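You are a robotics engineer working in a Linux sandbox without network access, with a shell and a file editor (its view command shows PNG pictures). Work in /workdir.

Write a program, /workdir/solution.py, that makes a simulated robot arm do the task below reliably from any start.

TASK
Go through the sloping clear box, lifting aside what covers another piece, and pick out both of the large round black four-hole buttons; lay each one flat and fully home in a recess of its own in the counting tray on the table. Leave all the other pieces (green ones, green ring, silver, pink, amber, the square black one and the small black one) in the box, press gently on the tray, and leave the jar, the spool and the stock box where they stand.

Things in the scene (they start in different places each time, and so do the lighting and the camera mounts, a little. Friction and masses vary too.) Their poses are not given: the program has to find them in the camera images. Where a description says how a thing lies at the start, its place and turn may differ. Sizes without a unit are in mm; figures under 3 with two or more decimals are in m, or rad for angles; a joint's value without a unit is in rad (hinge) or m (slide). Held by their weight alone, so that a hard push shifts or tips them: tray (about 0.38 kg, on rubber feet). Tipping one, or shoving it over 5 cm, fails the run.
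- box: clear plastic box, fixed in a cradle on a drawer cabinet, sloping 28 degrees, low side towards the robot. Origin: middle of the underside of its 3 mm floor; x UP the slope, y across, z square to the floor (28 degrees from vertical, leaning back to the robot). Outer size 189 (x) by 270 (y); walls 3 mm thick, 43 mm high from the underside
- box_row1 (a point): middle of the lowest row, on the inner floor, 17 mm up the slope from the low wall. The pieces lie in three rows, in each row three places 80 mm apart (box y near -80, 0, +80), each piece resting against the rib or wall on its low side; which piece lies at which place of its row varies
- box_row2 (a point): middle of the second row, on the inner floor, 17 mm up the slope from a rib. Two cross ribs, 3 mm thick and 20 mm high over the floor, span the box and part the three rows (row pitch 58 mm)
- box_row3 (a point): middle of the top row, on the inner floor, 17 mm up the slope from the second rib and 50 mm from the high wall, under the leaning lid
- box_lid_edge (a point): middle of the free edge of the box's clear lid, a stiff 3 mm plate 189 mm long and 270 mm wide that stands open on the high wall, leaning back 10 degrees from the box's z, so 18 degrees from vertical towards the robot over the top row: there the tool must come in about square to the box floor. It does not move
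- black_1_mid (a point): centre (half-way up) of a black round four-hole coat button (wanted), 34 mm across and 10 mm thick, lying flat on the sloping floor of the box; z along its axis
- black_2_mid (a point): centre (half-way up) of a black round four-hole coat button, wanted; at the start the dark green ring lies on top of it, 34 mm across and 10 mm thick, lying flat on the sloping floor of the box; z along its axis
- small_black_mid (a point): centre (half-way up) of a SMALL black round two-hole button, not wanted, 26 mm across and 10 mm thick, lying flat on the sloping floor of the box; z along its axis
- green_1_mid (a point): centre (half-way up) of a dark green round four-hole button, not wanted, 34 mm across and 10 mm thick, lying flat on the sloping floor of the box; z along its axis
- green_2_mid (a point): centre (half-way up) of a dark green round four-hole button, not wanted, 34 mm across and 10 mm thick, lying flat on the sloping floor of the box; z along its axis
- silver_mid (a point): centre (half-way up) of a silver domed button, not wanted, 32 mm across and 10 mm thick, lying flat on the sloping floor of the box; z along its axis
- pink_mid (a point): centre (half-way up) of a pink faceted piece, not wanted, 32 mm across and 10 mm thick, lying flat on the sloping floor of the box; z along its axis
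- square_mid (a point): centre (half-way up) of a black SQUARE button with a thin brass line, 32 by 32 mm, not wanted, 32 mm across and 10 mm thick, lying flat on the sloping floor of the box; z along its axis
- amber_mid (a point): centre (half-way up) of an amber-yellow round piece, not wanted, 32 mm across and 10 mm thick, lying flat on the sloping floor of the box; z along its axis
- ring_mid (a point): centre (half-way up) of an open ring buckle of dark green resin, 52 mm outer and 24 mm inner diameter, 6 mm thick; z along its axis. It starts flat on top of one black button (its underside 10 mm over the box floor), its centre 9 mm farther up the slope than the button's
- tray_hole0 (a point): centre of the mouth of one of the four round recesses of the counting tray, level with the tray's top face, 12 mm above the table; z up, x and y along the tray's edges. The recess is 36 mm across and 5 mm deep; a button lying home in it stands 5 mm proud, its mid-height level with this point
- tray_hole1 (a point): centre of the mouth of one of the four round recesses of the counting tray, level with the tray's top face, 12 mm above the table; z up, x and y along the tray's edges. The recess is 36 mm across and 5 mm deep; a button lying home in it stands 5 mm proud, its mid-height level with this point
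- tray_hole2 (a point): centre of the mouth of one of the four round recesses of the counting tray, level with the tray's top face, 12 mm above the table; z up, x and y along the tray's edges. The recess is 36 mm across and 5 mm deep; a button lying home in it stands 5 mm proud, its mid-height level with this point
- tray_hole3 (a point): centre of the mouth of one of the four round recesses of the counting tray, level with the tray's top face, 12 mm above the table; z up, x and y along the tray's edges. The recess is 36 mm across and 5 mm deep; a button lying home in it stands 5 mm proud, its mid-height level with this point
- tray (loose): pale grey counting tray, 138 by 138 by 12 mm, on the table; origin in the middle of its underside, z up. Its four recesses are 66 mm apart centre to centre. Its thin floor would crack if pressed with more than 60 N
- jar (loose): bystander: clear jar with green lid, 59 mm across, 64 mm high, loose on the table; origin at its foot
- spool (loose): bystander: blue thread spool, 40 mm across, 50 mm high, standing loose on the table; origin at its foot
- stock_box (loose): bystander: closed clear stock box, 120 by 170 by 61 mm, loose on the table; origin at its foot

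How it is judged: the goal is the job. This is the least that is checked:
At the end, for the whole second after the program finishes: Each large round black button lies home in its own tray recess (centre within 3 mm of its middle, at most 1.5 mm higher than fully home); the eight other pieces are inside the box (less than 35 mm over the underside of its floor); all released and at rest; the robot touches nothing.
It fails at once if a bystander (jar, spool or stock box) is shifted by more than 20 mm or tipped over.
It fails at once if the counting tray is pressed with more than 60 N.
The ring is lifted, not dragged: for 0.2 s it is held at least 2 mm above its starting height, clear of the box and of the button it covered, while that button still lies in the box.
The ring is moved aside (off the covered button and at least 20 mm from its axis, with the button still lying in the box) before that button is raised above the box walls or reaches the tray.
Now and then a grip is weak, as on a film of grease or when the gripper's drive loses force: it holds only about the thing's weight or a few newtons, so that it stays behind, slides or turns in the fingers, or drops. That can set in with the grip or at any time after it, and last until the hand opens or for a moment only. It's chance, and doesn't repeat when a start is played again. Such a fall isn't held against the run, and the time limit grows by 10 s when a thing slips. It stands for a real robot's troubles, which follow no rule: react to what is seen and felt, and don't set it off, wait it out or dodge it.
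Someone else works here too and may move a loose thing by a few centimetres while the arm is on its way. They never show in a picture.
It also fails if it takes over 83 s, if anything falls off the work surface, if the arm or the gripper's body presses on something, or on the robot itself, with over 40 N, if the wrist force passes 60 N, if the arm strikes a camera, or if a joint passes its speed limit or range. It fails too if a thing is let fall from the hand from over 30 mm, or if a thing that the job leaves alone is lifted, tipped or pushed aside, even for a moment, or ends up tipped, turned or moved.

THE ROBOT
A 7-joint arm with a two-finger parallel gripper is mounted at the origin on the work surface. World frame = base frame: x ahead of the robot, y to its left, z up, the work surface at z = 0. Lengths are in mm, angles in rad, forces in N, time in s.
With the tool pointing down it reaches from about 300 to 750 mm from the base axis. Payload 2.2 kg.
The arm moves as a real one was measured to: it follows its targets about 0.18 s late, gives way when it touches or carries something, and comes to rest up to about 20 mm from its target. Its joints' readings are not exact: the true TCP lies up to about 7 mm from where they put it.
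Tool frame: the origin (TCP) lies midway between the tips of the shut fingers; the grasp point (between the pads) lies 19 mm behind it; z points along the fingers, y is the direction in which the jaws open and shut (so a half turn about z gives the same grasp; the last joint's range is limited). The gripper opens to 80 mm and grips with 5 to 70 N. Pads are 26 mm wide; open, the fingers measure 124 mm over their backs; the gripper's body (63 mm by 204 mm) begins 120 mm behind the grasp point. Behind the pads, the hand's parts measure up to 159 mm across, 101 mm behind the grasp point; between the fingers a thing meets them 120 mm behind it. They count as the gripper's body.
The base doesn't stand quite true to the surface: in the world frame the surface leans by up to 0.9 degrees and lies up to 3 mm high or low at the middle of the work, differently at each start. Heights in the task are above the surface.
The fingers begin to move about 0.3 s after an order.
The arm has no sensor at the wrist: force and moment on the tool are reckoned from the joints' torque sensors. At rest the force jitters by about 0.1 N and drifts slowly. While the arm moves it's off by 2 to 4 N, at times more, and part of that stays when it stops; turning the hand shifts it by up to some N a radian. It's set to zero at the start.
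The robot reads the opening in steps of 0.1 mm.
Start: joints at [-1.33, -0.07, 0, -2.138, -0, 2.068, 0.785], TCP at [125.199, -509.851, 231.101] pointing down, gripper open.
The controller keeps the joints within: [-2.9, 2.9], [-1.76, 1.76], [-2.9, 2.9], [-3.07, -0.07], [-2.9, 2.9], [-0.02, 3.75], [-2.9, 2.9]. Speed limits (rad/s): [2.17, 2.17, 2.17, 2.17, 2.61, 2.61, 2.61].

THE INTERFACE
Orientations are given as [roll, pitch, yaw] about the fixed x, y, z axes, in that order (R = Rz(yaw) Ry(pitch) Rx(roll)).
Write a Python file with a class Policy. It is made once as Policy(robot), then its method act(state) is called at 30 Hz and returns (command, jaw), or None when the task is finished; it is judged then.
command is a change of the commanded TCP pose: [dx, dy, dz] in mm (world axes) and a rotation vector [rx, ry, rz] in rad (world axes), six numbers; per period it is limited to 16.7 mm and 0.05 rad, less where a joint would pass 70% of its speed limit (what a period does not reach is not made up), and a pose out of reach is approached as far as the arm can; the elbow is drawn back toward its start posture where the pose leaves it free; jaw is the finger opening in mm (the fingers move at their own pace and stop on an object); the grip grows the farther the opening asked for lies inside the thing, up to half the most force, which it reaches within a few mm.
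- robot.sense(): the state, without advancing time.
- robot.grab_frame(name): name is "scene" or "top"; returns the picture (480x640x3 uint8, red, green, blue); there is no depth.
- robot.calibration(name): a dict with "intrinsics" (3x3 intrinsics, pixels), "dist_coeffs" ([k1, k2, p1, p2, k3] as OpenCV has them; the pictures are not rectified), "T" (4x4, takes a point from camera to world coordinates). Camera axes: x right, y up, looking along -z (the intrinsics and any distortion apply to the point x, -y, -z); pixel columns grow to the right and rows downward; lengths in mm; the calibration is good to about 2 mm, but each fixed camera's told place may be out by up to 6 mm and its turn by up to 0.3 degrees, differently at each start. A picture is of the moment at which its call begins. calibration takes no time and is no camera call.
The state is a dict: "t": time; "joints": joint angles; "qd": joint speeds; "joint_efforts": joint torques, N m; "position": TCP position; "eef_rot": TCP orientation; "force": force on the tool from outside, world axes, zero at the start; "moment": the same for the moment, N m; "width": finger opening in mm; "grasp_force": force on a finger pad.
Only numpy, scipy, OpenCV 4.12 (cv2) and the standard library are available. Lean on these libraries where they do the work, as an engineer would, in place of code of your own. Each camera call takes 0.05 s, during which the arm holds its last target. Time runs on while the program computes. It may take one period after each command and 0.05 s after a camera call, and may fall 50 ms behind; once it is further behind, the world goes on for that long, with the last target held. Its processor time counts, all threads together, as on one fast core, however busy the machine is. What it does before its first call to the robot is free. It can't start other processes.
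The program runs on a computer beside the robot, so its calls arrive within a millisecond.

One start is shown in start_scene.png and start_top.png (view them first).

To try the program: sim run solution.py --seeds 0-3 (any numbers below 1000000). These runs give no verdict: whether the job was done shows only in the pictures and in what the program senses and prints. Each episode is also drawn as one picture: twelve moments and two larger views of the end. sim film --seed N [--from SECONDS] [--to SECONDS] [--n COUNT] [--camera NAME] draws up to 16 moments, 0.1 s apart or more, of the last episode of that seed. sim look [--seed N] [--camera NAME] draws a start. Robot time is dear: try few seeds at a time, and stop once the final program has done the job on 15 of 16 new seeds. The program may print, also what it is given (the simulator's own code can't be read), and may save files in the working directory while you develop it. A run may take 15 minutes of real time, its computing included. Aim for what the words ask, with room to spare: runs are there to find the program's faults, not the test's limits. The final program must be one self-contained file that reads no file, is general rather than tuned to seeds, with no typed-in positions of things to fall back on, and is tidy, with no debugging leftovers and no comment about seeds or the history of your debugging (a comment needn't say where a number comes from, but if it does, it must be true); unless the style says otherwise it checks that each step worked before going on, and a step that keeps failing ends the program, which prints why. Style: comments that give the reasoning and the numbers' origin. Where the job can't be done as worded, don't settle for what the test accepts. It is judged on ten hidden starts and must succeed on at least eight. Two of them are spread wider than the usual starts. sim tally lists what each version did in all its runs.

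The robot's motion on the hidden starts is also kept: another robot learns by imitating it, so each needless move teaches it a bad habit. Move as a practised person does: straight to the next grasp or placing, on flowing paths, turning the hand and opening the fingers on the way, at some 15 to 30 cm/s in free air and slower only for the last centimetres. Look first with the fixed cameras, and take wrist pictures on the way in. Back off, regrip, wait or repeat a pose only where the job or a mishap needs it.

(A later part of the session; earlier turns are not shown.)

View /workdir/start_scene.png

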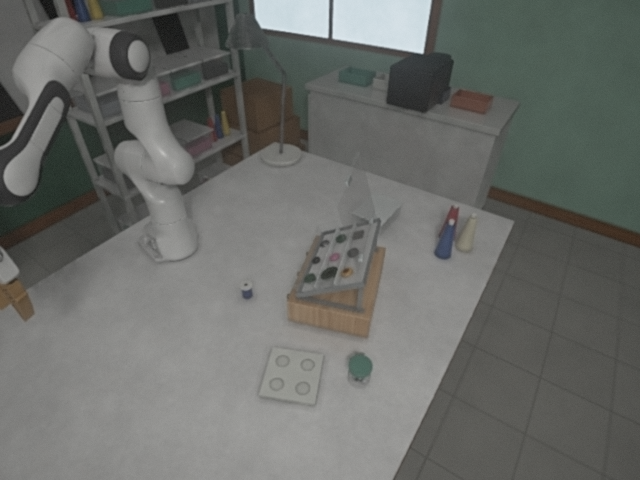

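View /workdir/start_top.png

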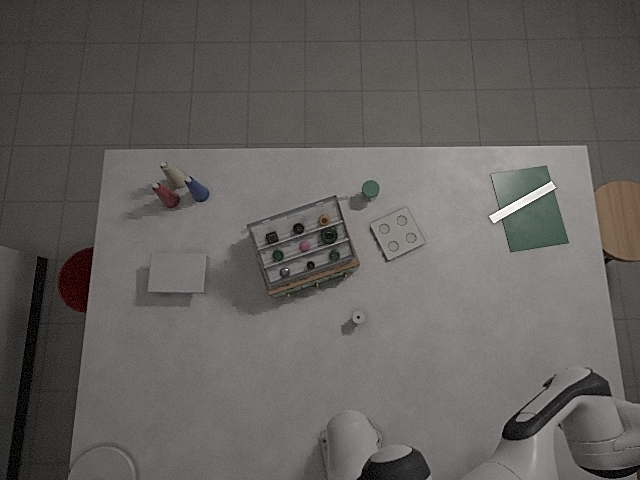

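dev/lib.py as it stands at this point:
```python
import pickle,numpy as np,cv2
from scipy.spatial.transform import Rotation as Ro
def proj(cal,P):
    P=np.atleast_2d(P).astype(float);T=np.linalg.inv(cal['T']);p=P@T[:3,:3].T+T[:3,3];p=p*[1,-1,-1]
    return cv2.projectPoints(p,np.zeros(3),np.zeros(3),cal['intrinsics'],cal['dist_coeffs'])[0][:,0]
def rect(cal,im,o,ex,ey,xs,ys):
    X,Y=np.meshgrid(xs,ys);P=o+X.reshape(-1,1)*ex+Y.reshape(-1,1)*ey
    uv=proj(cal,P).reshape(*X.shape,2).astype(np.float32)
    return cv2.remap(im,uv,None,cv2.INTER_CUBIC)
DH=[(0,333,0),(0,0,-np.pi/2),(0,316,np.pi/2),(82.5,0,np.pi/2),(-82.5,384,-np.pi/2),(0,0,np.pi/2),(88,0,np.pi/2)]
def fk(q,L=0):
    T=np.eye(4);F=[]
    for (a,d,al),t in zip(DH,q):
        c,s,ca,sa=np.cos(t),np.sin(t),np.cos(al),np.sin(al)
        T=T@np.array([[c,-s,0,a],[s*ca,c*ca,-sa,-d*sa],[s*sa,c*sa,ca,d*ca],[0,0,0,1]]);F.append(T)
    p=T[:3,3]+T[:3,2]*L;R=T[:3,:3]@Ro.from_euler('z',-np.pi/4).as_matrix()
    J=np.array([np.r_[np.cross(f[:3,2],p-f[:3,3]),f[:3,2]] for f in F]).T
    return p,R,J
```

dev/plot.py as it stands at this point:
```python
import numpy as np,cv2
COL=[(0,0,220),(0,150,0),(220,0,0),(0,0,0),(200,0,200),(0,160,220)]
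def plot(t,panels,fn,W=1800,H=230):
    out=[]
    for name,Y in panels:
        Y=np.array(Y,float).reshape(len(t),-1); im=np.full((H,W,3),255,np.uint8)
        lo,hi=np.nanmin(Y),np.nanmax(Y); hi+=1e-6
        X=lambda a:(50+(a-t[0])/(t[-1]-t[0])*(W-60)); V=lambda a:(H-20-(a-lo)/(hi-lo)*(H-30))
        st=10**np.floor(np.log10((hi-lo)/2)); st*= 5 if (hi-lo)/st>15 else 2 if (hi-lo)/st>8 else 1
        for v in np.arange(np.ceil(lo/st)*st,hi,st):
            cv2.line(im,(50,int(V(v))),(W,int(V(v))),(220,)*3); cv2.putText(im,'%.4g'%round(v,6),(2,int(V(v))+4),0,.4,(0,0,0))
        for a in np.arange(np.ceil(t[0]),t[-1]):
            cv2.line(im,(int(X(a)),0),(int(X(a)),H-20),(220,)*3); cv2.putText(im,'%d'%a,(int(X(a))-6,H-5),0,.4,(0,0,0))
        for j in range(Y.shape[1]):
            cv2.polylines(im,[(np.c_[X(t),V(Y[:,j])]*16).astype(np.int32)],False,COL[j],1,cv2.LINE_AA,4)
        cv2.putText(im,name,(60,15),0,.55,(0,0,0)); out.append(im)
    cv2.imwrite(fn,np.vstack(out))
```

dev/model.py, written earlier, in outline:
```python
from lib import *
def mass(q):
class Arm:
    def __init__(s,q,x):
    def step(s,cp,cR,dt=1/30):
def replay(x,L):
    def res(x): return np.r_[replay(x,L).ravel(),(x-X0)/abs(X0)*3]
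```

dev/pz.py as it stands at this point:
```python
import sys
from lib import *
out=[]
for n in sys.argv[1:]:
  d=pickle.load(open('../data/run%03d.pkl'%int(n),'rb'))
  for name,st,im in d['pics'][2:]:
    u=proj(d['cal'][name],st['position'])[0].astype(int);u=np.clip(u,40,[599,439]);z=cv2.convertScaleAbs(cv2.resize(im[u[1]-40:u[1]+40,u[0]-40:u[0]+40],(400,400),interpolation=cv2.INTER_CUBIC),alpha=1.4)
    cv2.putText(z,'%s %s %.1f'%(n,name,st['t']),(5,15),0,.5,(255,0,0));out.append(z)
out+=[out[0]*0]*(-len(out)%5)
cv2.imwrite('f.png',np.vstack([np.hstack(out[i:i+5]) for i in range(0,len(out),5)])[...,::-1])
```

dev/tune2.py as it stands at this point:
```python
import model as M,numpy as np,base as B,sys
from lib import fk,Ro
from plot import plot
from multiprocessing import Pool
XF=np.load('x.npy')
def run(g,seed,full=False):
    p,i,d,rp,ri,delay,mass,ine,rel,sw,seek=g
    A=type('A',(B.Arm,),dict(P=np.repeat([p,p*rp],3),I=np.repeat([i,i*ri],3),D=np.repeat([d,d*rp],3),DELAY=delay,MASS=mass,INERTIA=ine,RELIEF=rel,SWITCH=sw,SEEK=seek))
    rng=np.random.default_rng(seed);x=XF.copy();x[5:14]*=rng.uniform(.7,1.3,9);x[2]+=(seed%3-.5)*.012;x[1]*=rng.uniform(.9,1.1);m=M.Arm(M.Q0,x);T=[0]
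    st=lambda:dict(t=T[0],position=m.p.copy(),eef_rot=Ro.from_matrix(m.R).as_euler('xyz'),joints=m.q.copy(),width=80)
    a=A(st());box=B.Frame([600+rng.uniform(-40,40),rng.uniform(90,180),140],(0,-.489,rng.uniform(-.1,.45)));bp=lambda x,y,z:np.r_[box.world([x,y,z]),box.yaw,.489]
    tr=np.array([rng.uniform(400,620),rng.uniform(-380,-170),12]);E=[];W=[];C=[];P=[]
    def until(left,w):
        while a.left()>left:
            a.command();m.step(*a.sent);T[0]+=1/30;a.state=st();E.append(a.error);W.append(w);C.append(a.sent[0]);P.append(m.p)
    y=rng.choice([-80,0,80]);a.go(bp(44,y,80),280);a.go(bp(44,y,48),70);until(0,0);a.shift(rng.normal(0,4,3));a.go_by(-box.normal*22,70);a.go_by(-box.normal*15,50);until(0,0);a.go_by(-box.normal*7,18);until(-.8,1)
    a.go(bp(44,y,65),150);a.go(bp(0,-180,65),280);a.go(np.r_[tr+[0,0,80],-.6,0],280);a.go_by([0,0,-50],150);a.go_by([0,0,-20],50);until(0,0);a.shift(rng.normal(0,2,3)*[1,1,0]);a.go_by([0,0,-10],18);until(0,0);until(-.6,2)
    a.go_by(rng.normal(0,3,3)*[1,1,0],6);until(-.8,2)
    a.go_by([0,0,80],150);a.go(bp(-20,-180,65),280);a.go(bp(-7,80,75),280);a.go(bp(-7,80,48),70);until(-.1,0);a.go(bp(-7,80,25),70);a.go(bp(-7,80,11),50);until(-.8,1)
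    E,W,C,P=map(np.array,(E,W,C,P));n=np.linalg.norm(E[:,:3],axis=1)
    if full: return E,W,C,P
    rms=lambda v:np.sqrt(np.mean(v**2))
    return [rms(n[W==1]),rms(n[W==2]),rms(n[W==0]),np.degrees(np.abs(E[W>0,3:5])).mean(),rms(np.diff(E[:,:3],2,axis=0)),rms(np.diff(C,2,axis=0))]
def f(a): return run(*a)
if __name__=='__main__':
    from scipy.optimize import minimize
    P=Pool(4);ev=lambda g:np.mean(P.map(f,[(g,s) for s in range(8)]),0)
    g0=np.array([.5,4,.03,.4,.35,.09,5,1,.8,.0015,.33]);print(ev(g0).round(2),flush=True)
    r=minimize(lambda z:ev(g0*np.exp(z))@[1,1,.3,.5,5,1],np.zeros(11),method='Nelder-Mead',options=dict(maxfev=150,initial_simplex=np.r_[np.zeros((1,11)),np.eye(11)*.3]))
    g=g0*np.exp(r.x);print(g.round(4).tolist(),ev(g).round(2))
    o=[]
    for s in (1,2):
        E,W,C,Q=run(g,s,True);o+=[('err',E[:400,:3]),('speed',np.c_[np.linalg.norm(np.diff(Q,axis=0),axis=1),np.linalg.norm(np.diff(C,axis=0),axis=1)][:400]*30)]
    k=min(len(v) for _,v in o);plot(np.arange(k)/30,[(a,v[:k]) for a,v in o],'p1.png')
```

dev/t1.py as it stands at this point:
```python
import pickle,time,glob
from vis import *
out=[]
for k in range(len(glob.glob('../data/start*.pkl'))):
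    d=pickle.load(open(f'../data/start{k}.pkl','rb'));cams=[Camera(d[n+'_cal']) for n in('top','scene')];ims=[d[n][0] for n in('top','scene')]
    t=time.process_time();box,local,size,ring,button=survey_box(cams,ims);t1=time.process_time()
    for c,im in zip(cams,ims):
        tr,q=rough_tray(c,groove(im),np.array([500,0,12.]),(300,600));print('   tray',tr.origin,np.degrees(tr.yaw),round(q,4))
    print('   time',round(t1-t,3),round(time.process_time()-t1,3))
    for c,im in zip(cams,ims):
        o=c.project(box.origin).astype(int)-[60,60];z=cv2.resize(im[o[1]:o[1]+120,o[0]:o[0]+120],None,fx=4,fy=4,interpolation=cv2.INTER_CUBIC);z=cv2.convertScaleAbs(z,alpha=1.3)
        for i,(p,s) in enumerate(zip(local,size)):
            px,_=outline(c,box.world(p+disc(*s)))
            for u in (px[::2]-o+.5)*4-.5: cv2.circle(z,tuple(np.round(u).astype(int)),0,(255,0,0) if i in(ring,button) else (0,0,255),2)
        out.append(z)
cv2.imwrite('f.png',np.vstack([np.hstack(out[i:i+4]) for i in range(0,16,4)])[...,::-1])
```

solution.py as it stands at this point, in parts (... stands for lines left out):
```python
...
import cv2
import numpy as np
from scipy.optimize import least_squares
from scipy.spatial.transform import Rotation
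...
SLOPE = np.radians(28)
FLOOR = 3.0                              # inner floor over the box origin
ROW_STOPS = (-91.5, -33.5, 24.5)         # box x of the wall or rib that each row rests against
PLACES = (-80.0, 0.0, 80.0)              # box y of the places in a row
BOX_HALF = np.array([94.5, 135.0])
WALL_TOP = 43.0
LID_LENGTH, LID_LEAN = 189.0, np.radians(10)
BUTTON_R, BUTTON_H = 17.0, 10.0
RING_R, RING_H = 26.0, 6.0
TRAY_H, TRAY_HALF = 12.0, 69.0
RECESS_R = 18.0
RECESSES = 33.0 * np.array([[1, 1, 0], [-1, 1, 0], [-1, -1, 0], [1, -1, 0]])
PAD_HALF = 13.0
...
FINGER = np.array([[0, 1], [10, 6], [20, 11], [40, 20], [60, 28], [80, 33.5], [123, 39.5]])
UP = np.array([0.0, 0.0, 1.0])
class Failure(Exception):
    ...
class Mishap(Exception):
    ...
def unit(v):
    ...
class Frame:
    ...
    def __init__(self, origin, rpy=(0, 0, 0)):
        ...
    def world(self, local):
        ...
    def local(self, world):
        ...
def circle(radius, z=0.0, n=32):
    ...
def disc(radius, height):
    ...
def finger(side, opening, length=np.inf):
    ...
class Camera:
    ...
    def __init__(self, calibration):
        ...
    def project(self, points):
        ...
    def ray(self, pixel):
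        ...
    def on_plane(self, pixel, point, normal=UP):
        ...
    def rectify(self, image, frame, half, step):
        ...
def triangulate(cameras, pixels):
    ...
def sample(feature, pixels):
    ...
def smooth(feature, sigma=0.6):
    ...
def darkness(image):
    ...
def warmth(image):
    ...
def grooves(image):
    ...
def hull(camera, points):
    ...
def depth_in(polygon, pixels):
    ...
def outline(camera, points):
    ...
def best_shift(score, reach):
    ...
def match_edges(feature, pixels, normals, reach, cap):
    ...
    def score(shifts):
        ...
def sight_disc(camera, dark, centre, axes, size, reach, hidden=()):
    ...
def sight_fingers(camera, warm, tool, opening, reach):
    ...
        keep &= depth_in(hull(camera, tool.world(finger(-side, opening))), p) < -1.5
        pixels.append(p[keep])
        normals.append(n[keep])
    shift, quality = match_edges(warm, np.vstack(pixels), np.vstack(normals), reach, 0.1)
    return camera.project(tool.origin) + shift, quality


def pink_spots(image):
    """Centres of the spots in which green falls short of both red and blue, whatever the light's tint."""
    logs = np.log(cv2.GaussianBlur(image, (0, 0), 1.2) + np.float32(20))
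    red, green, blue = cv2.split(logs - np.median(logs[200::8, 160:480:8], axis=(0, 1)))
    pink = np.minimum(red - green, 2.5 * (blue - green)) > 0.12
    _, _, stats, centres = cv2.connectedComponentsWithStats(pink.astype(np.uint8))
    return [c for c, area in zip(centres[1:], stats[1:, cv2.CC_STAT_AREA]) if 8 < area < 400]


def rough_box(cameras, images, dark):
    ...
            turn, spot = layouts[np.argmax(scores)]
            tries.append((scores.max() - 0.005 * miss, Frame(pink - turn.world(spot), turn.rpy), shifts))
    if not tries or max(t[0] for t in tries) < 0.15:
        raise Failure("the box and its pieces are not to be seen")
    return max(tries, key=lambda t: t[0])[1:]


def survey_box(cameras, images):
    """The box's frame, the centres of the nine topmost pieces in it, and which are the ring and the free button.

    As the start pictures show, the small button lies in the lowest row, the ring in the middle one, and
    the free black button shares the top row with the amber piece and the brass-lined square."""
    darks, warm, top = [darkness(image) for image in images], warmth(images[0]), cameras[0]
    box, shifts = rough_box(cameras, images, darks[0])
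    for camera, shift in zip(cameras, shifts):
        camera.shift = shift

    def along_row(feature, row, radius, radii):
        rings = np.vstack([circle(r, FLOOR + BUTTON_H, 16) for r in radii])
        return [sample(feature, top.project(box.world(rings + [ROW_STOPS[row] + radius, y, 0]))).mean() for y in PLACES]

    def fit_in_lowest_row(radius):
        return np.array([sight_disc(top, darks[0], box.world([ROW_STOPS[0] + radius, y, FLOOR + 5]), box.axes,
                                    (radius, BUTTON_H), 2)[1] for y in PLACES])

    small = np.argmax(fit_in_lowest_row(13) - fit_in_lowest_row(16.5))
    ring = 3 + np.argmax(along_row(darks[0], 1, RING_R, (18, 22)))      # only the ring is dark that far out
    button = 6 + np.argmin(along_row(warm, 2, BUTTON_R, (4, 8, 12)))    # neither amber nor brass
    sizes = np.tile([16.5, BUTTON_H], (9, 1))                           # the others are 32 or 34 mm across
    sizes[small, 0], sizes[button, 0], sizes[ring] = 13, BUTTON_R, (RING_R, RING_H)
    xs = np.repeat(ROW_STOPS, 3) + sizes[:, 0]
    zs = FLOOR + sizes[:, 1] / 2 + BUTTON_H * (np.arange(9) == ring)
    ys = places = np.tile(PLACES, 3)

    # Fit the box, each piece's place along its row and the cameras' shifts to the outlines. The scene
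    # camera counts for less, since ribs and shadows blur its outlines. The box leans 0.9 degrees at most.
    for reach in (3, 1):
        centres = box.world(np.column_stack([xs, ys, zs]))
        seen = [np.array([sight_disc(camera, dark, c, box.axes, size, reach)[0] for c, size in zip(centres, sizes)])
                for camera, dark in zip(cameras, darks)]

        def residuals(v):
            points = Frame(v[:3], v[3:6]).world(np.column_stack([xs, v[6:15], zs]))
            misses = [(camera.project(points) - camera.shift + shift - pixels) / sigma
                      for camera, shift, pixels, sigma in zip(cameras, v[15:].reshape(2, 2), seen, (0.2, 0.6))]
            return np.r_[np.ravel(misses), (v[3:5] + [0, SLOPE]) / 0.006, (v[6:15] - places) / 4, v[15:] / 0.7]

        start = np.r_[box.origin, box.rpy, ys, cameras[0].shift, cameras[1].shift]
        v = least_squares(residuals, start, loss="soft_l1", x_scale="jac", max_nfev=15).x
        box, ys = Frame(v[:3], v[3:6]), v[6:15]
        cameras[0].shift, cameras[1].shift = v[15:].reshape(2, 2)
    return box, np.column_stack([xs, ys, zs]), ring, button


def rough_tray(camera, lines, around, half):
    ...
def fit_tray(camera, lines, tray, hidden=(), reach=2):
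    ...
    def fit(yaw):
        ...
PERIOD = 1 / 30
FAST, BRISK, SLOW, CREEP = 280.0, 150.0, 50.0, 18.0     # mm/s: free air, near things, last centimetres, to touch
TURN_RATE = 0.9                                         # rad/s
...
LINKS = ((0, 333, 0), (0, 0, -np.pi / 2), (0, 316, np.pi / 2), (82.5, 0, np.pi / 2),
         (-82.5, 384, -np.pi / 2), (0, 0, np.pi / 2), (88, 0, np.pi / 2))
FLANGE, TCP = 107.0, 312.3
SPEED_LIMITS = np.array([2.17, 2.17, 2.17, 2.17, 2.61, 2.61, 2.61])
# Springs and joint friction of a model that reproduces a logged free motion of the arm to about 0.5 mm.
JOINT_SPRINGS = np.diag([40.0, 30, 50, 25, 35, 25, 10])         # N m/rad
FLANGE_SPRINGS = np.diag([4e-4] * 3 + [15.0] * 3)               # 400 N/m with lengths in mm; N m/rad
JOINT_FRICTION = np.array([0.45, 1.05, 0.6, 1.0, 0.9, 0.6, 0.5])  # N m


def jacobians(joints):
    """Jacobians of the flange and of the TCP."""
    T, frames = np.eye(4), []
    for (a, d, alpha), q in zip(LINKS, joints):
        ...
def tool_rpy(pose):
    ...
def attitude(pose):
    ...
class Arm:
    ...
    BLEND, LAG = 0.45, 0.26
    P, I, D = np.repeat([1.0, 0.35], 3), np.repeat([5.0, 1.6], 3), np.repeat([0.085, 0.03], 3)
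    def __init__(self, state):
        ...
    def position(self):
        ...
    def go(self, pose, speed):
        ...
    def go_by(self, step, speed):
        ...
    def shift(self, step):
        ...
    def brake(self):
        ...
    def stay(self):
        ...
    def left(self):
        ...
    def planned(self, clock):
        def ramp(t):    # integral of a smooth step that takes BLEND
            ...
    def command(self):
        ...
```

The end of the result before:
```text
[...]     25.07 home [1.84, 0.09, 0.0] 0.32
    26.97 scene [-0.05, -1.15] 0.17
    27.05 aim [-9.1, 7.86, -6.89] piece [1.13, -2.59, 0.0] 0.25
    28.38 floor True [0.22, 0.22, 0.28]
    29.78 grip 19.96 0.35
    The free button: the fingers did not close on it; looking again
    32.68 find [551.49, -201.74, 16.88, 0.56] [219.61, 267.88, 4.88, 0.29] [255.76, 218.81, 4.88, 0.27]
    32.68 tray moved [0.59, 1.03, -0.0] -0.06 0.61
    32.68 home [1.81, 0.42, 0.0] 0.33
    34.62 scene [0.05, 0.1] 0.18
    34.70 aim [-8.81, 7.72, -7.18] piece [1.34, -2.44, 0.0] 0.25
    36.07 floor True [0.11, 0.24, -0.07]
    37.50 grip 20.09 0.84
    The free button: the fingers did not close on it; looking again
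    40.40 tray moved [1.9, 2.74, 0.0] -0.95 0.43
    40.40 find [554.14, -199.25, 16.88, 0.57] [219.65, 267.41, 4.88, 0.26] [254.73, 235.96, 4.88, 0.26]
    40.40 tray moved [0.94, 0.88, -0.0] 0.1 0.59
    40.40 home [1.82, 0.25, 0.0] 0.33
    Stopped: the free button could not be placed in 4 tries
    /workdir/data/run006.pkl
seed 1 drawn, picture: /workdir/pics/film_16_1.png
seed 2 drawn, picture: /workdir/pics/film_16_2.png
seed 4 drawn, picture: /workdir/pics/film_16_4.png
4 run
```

```bash
cd /workdir/dev; python3 pz.py 5 6 >/dev/null; python3 - <<'E'
import cv2
im=cv2.imread('f.png');print(im.shape)
E
cat > ps.py <<'E'
import sys
from lib import *
from plot import plot
ims=[]
for n in sys.argv[1:]:
    d=pickle.load(open('../data/run%03d.pkl'%int(n),'rb'));L=d['log'];on=np.array([l['push'] is not None for l in L]);e=np.flatnonzero(np.diff(on.astype(int)))
    for a,b in zip(e[::2],e[1::2]):
        S=L[a-15:b+10];g=lambda k:np.array([l[k] for l in S]);R=Ro.from_euler('xyz',L[a]['eef_rot']).as_matrix();p=(g('position')-L[a]['position'])@R
        plot(g('t'),[(n+' pos',np.c_[np.clip(p,-9,6),p[:,:2]+(g('err')[:,:3]@R)[:,:2]]),('F',(g('force')-np.median(g('force')[3:12],0))@R)],'p1.png',W=950,H=220);ims.append(cv2.imread('p1.png'))
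ims+=[ims[0]*0]*(len(ims)%2);cv2.imwrite('p1.png',np.vstack([np.hstack(ims[i:i+2]) for i in range(0,len(ims),2)]))
E
python3 ps.py 5 6 4 2
cat > pt.py <<'E'
import sys
from lib import *
out=[]
for arg in sys.argv[1:]:
  n,x,y,ts=arg.split(':');d=pickle.load(open('../data/run%03d.pkl'%int(n),'rb'))
  for name,st,im in d['pics']:
    if not any(abs(st['t']-float(t))<.12 for t in ts.split(',')): continue
    u=proj(d['cal'][name],[float(x),float(y),10])[0].astype(int);u=np.clip(u,32,[607,447]);z=cv2.convertScaleAbs(cv2.resize(im[u[1]-32:u[1]+32,u[0]-32:u[0]+32],(480,480),interpolation=cv2.INTER_CUBIC),alpha=1.4)
    cv2.putText(z,'%s %s %.1f'%(n,name,st['t']),(5,15),0,.5,(255,0,0));out.append(z)
out+=[out[0]*0]*(-len(out)%4)
cv2.imwrite('f.png',np.vstack([np.hstack(out[i:i+4]) for i in range(0,len(out),4)])[...,::-1])
E
python3 pt.py 5:455:-150:9.4,18.4,20.1 6:555:-215:8.1,17.65,19.6 4:520:-200:8.5,13.2,25.4,28.6
```

View /workdir/dev/p1.png

View /workdir/dev/f.png

```text
(2800, 2000, 3)
```

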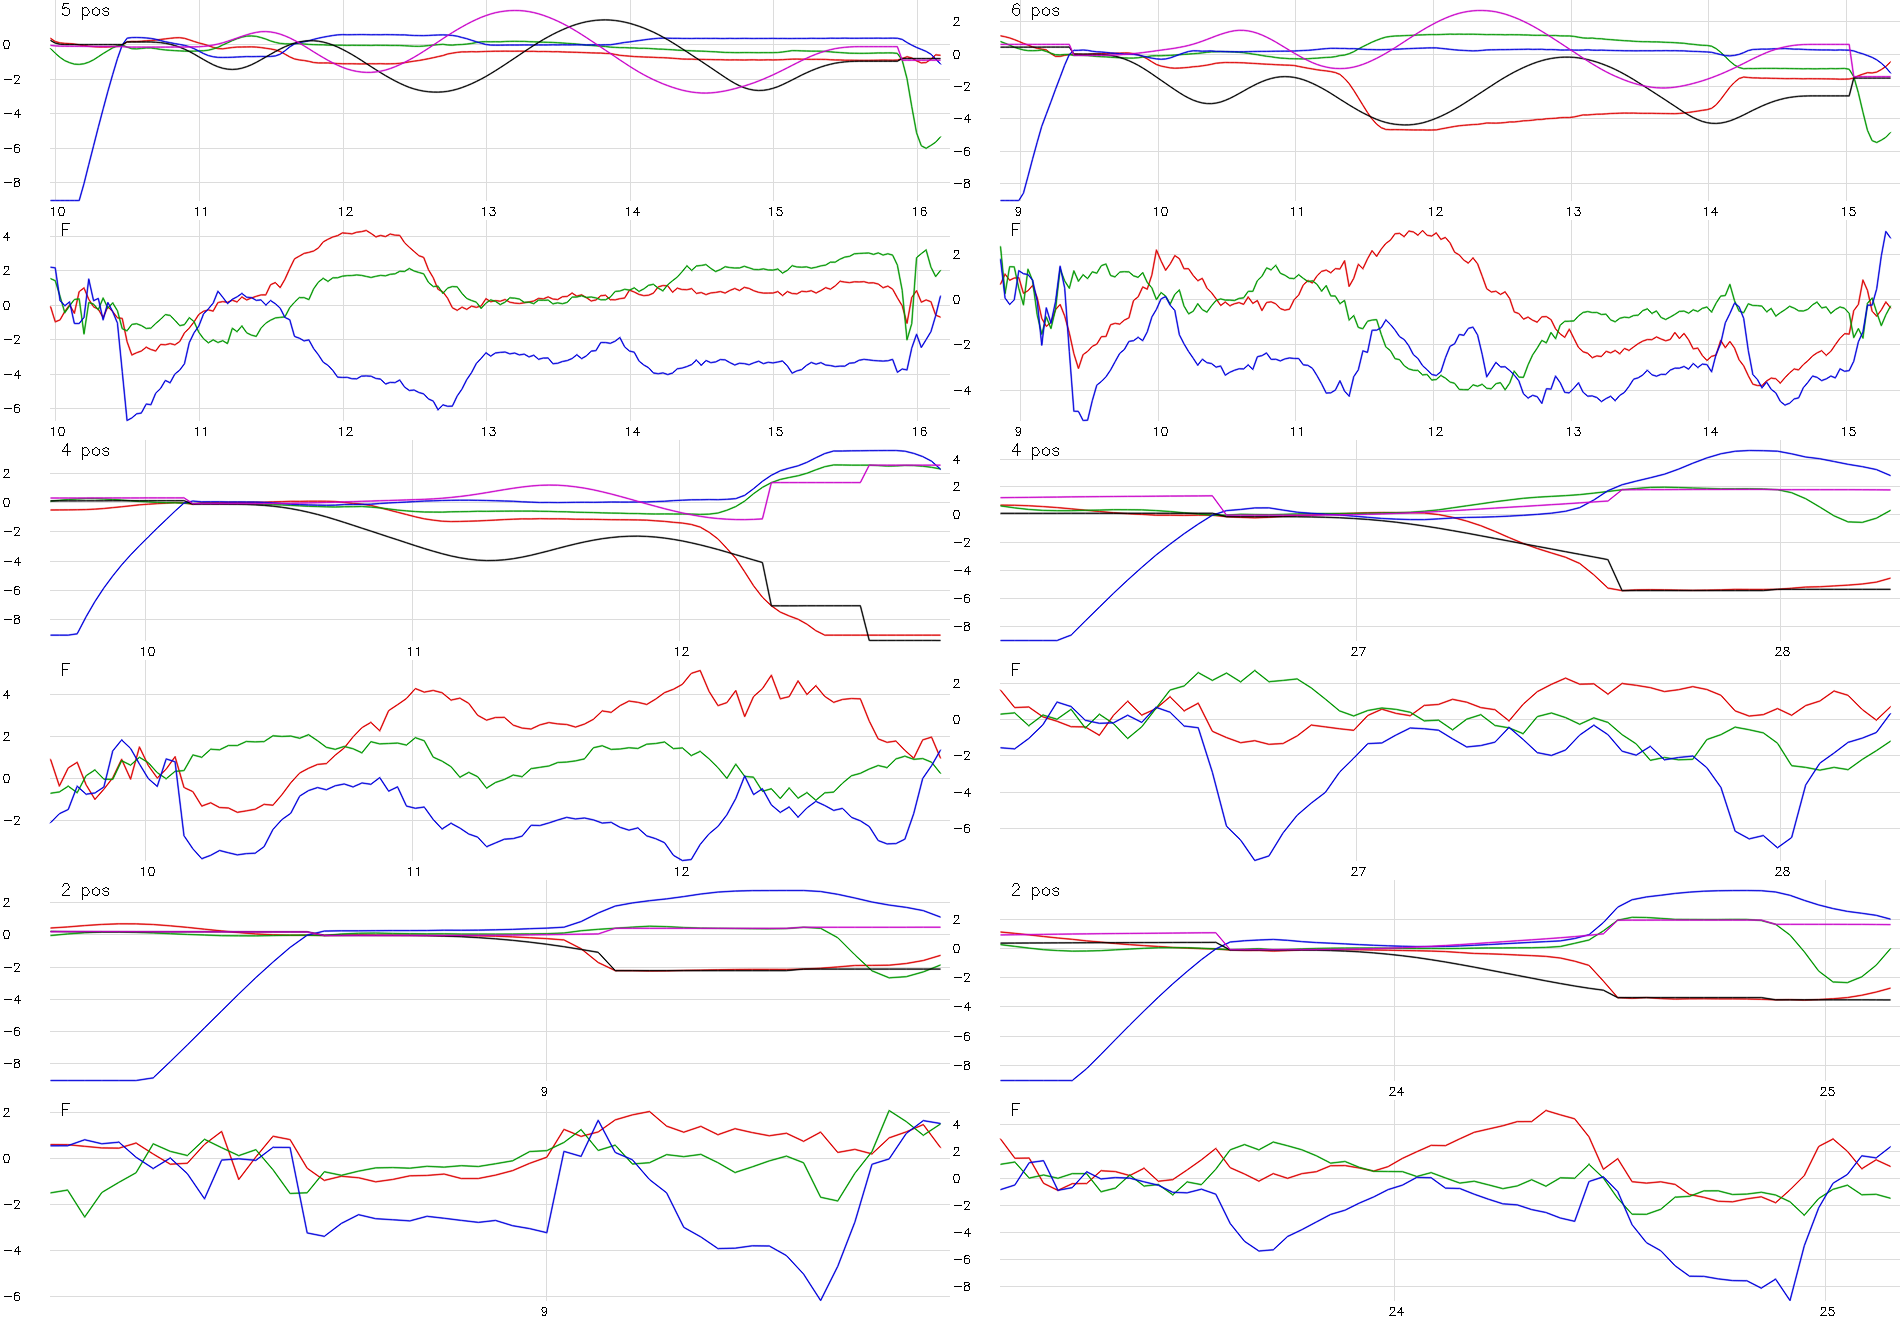

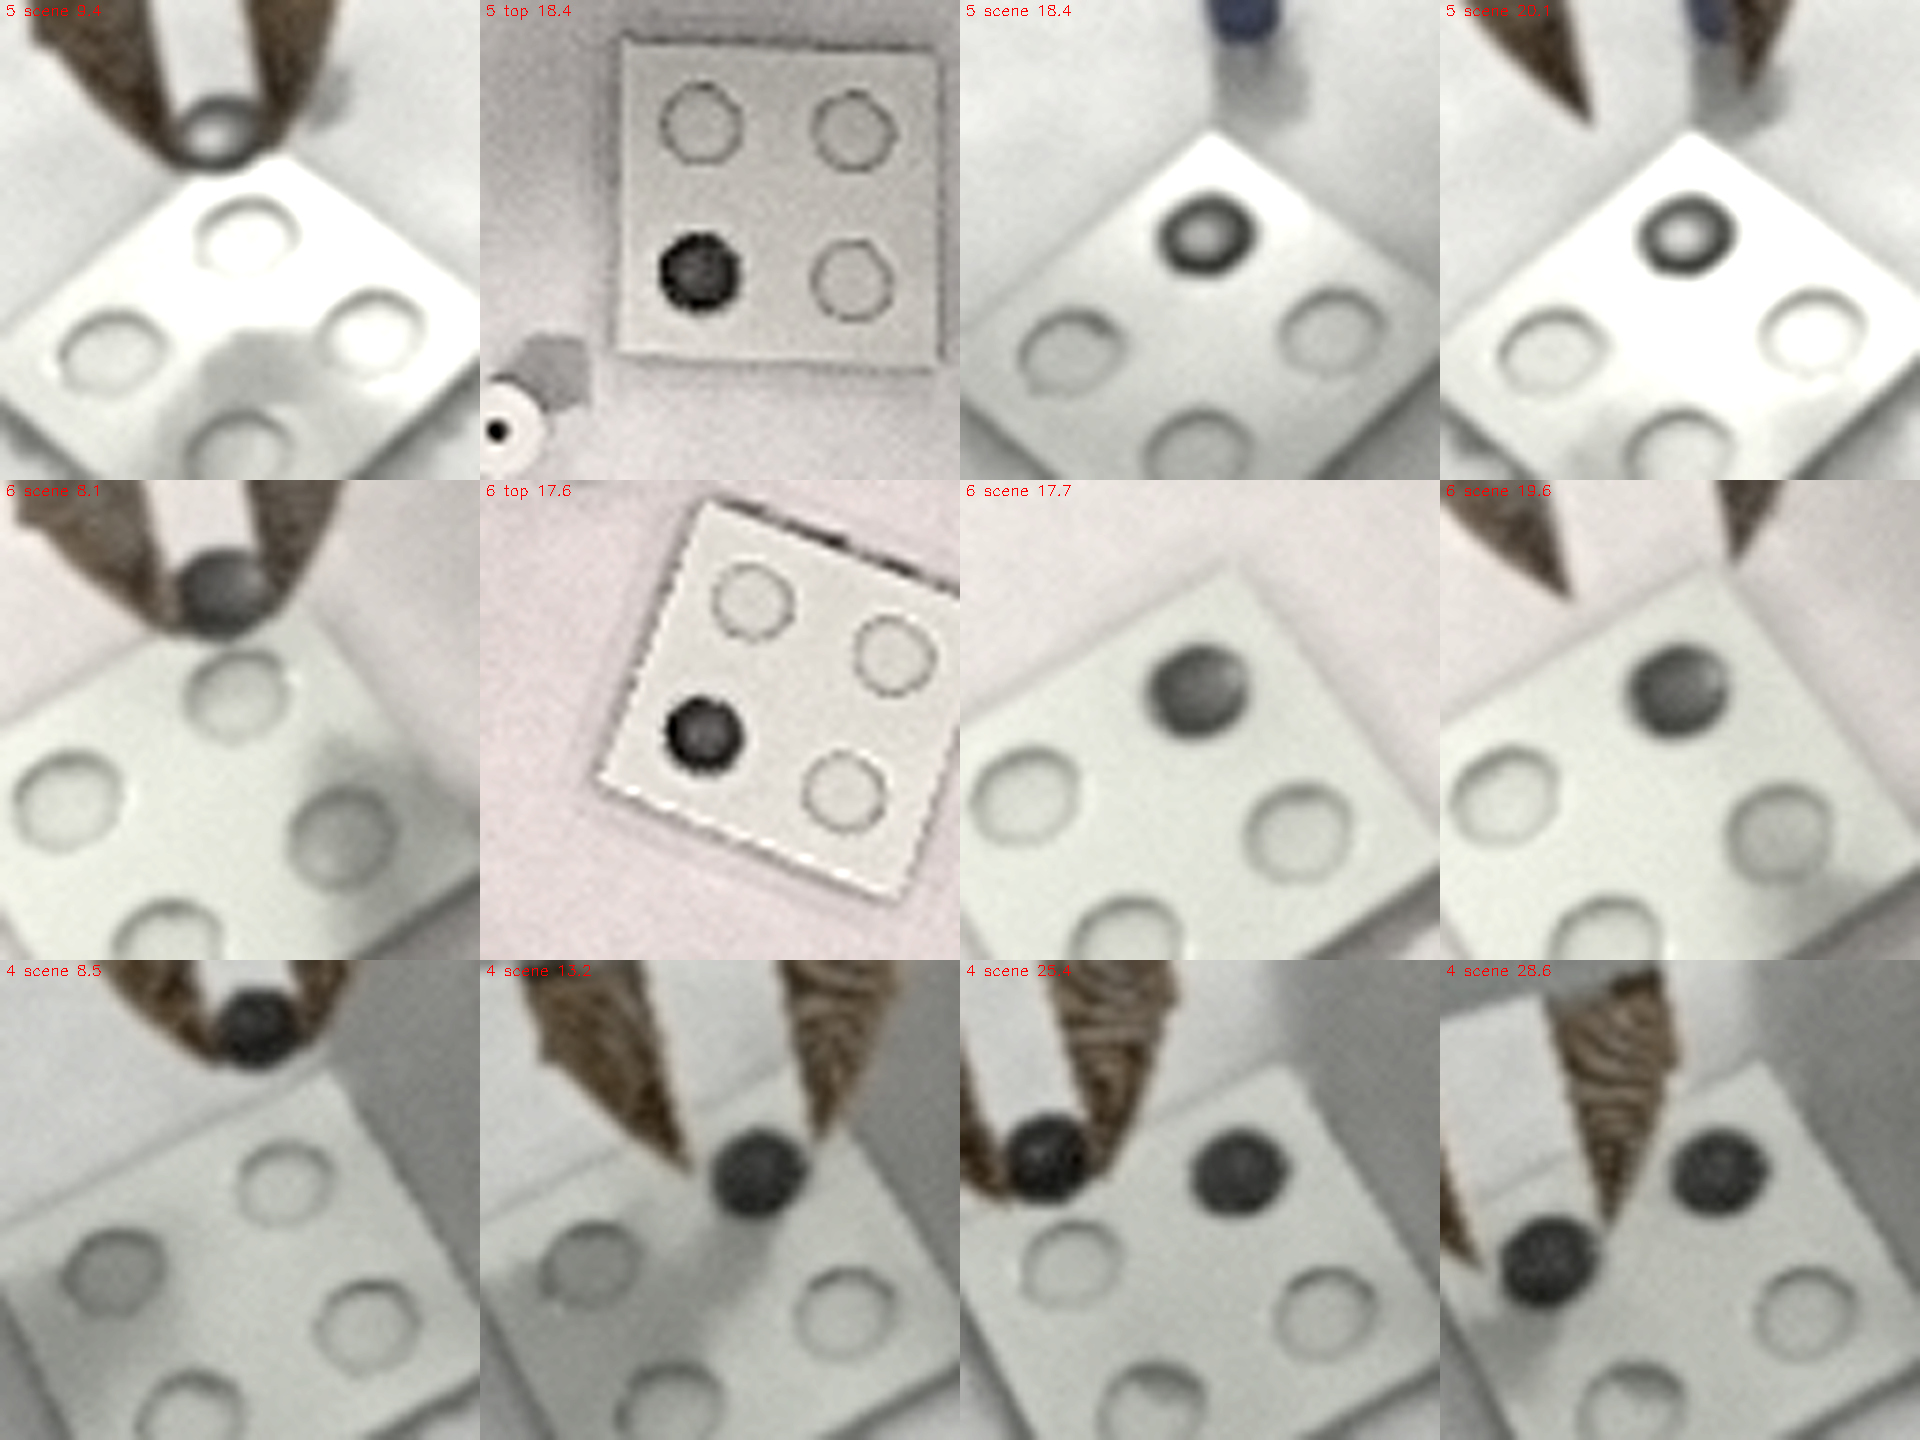

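```bash
cd /workdir/dev; cat > a6.py <<'E'
import sys
from model import *
from scipy.interpolate import interp1d
for n in sys.argv[1:]:
    L=pickle.load(open('../data/run%03d.pkl'%int(n),'rb'))['log'];g=lambda k:np.array([l[k] for l in L]);t=g('t');Q=g('joints');V=g('qd');A=np.gradient(V,t,axis=0)
    qc=Q[0].copy();C=[]
    for l in L:
        for i in range(2):
            p,R,J=fk(qc,312.3);e=np.r_[l['sent']-p,(Ro.from_rotvec(l['cR'])*Ro.from_matrix(R).inv()).as_rotvec()];Ji=np.linalg.pinv(J)
            qc=qc+Ji@e+(i==0)*(np.eye(7)-Ji@J)@((Q0-qc)*[0,1,1,1,1,1,0])*.698/30
        C.append(qc)
    C=interp1d(t+1/30,np.array(C),axis=0,fill_value='extrapolate')(t-.066);T=[];G=[]
    for q,v,a,c in zip(Q,V,A,C):
        J=fk(q,107)[2];J[:3]/=1e3;K=np.diag(Kq)+J.T@np.diag([400]*3+[15]*3)@J;D=(np.diag(Dq)+J.T@np.diag([33.5]*3+[2]*3)@J)*1.058
        T.append(K@(c-q)-D@v-mass(q)@a);G.append(J[2])
    T=np.array(T);G=np.array(G);free=np.array([l['push'] is None and (l['grasp_force']<.3 or l['grasp_force']>30) for l in L]);o=[]
    for j in range(7):
        m=free&(abs(V[:,j])>.02);X=np.c_[np.sign(V[m,j]),np.ones(m.sum()),V[m,j],G[m,j]-G[m,j].mean()];k=np.linalg.lstsq(X,T[m,j],rcond=None)[0];o.append(np.r_[k[:3],np.std(T[m,j]-X@k)])
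    print(n);print(np.array(o).T.round(2))
E
python3 a6.py 4 5 6; python3 - <<'E'
import pickle
from base import *
d=pickle.load(open('../data/run003.pkl','rb'));cams=[Camera(d['cal'][n]) for n in('top','scene')];ims=[p[2] for p in d['pics'][:2]]
for a in pink_spots(ims[0]):
  for b in pink_spots(ims[1]): print(a.round(),b.round(),[np.round(x,1) for x in triangulate(cams,(a,b))])
E
```

```text
4
[[ 0.86  1.28  0.93  1.04  0.76  0.61  0.48]
 [-0.1  -1.07 -0.39  0.75 -0.06  0.08  0.08]
 [ 0.79 -0.78  0.45  0.34  0.45 -0.15  0.03]
 [ 0.66  0.22  0.67  0.14  0.32  0.05  0.13]]
5
[[ 1.22  1.26  1.22  1.04  0.84  0.56  0.45]
 [ 0.21 -0.93 -0.94  0.64 -0.15  0.06  0.07]
 [-0.42 -0.61 -1.54  0.37 -0.65  0.14 -0.06]
 [ 0.97  0.18  1.06  0.18  0.59  0.08  0.17]]
6
[[ 0.83  1.26  0.77  0.99  0.82  0.59  0.45]
 [-0.5  -1.02 -0.17  0.6   0.06  0.01  0.03]
 [ 0.49 -0.57  0.17  0.37  0.14 -0.07 -0.  ]
 [ 0.17  0.21  0.15  0.19  0.09  0.03  0.07]]
[288. 246.] [85.  8.] [array([325.6, -55.1, 813.7]), np.float64(181.6)]
[288. 246.] [172.  81.] [array([362.4,   7.9, 659.9]), np.float64(137.1)]
[288. 246.] [209. 136.] [array([392. ,  35.8, 529.7]), np.float64(122.7)]
```

```bash
cd /workdir/dev; python3 - <<'E'
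def rep(s,a,b,n=1):
    assert s.count(a)>=1,a
    return s.replace(a,b)
s=open('base.py').read()
a=s.index('def pink_spots');b=s.index('def survey_box')
s=s[:a]+'''def pinkness(image):
    """High where green falls short of both red and blue, whatever the light's tint."""
    red, green, blue = cv2.split(np.log((smooth(image, 1.2) + 20) / (white(image) + 20)))
    return np.minimum(red - green, 2.5 * (blue - green))


def rough_box(cameras, images, darks):
    """The box to a few mm, and the scene camera's shift that makes it agree with the top camera.

    The pink piece, in the middle row, is the anchor. In the top picture, the box's turn about it and its
    place in the row are those that put nine pieces on dark spots with even floor between them. Its height
    is where along that ray the scene camera sees pink, and the same pattern of spots."""
    top, scene = cameras
    spots = np.array([[x + BUTTON_R, y, FLOOR + 5] for x in ROW_STOPS for y in PLACES])
    gaps = np.array([[x + BUTTON_R, y, FLOOR] for x in ROW_STOPS for y in (-118, -40, 40, 118)])
    turns = [Frame(np.zeros(3), (0, -SLOPE, yaw)) for yaw in np.radians(np.arange(-75, 76, 2))]
    layouts = [(turn, spot) for turn in turns for spot in spots[3:6]]
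    patterns = np.array([turn.world(np.vstack([spots, gaps]) - spot) for turn, spot in layouts])

    def contrast(dark, pixels):
        values = sample(smooth(dark, 1.0), pixels)
        pieces, floor = values[..., :9], values[..., 9:]
        return np.minimum(pieces - np.median(floor, axis=-1, keepdims=True), 0.5).mean(-1) - floor.std(-1)

    heights, tries = np.arange(60.0, 260, 2), []
    _, _, stats, centres = cv2.connectedComponentsWithStats((pinkness(images[0]) > 0.12).astype(np.uint8))
    for pixel, area in zip(centres[1:], stats[1:, cv2.CC_STAT_AREA]):
        if 25 < area < 300:     # a 32 mm piece covers about 100 pixels
            scores = contrast(darks[0], top.project(top.on_plane(pixel, UP * heights.mean()) + patterns))
            tries.append((scores.max(), np.argmax(scores), tuple(pixel)))
    if not tries or max(tries)[0] < 0.15:
        raise Failure("the box and its pieces are not to be seen")
    _, best, pixel = max(tries)

    anchors = np.array([top.on_plane(np.array(pixel), UP * height) for height in heights])
    shifts = np.column_stack([np.arange(-7, 8), np.zeros(15)])[:, None]     # across the ray's upright image
    scores = (contrast(darks[1], scene.project(anchors[:, None] + patterns[best]) + shifts[:, None])
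              + 3 * sample(pinkness(images[1]), scene.project(anchors) + shifts))
    shift, height = np.unravel_index(np.argmax(scores), scores.shape)
    turn, spot = layouts[best]
    return Frame(anchors[height] - turn.world(spot), turn.rpy), shifts[shift, 0]


'''+s[b:]
s=rep(s,'''    box, shifts = rough_box(cameras, images, darks[0])
    for camera, shift in zip(cameras, shifts):
        camera.shift = shift
''','''    box, cameras[1].shift = rough_box(cameras, images, darks)
''')
s=rep(s,"np.array([0.45, 1.05, 0.6, 1.0, 0.9, 0.6, 0.5])","np.array([0.6, 1.25, 0.65, 1.0, 0.8, 0.6, 0.45])")
s=rep(s,"0.65 * FRICTION","self.RELIEF * FRICTION");s=rep(s,"0.5 * self.I * error","self.SEEK * self.I * error");s=rep(s,"/ 0.002)","/ self.SWITCH)");s=rep(s,"    BLEND, DELAY","    RELIEF, SEEK, SWITCH = 0.85, 0.4, 0.002\n    BLEND, DELAY")
open('base.py','w').write(s)
s=open('tune2.py').read()
s=rep(s,"XF=np.load('x.npy')","XF=np.load('x.npy');XF[5:14]=[.65,1.22,.7,1.02,.82,.59,.45,-1.05,.7]")
s=rep(s,"rng.uniform(.7,1.3,9)","rng.uniform(.85,1.15,9)")
s=rep(s,"g0=np.array([.5,4,.03,.4,.35,.09,5,1,.8,.0015,.33])","g0=np.array([.5,3.8,.045,.25,.4,.11,3,1.2,.9,.001,.35])")
s=rep(s,"a.go(bp(44,y,65),150);","a.go(bp(44,y,65),150);until(0,1);")
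s=rep(s,"a.go_by([0,0,80],150);","a.go_by([0,0,80],150);until(0,1);")
s=rep(s,"return [rms(n[W==1])","return [np.mean(n[W==1]**4)**.25")
open('tune2.py','w').write(s)
E
cat > t7.py <<'E'
import pickle,glob,time
from base import *
for f in sorted(glob.glob('../data/start*.pkl'))+['../data/run003.pkl']:
    d=pickle.load(open(f,'rb'))
    if 'pics' in d: cal=d['cal'];ims=[p[2] for p in d['pics'][:2]]
    else: cal={n:d[n+'_cal'] for n in('top','scene')};ims=[d[n][0] for n in('top','scene')]
    cams=[Camera(cal[n]) for n in('top','scene')];t=time.process_time();b,c,r,k=survey_box(cams,ims);print(b.origin.round(1),np.degrees(b.rpy).round(1),r,k,cams[0].shift.round(1),cams[1].shift.round(1),round(time.process_time()-t,2))
E
python3 t7.py; OMP_NUM_THREADS=1 timeout 3000 python3 tune2.py
```

View /workdir/dev/p1.png

```text
[606.3 110.3 154.2] [  0.1 -28.3  -0.1] 5 6 [ 0.1 -1.9] [-1.  -0.7] 0.08
[597.6 174.5 132.7] [ -0.  -28.2  23.9] 5 8 [ 0.1 -0.4] [-0.2 -0.4] 0.06
[587.5 110.8 152.5] [  0.1 -28.1   1.9] 5 7 [-0.3 -0.9] [-1.1 -0.4] 0.06
[573.5 106.6 142.6] [ -0.  -28.3  15. ] 4 8 [ 0.3 -0.4] [-0.1 -0.4] 0.07
[621.9 133.6 150.3] [  0.  -28.    1.8] 5 6 [-0.  -0.8] [-1.  -0.6] 0.07
[616.4 151.2 144.8] [  0.  -28.1   6.9] 4 8 [-0.1 -0.4] [-0.4 -0.5] 0.07
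[603.1 117.9 149.8] [  0.  -28.    9.3] 3 6 [0.4 0.3] [ 0.4 -0.4] 0.08
[605.6 159.6 152.5] [ -0.  -28.3   5.5] 5 7 [ 0.5 -0.4] [-0.1 -0.7] 0.07
[573.8 106.  144.5] [ -0.1 -28.7  15. ] 4 8 [ 0.4 -0.3] [ 0.  -0.3] 0.06
[1.68 1.13 2.13 0.12 0.09 0.57]
[0.6067, 5.8865, 0.0984, 0.4649, 0.2773, 0.1186, 1.6203, 0.5855, 0.8073, 0.0013, 0.2413] [1.46 0.72 1.88 0.12 0.11 0.5 ]
```

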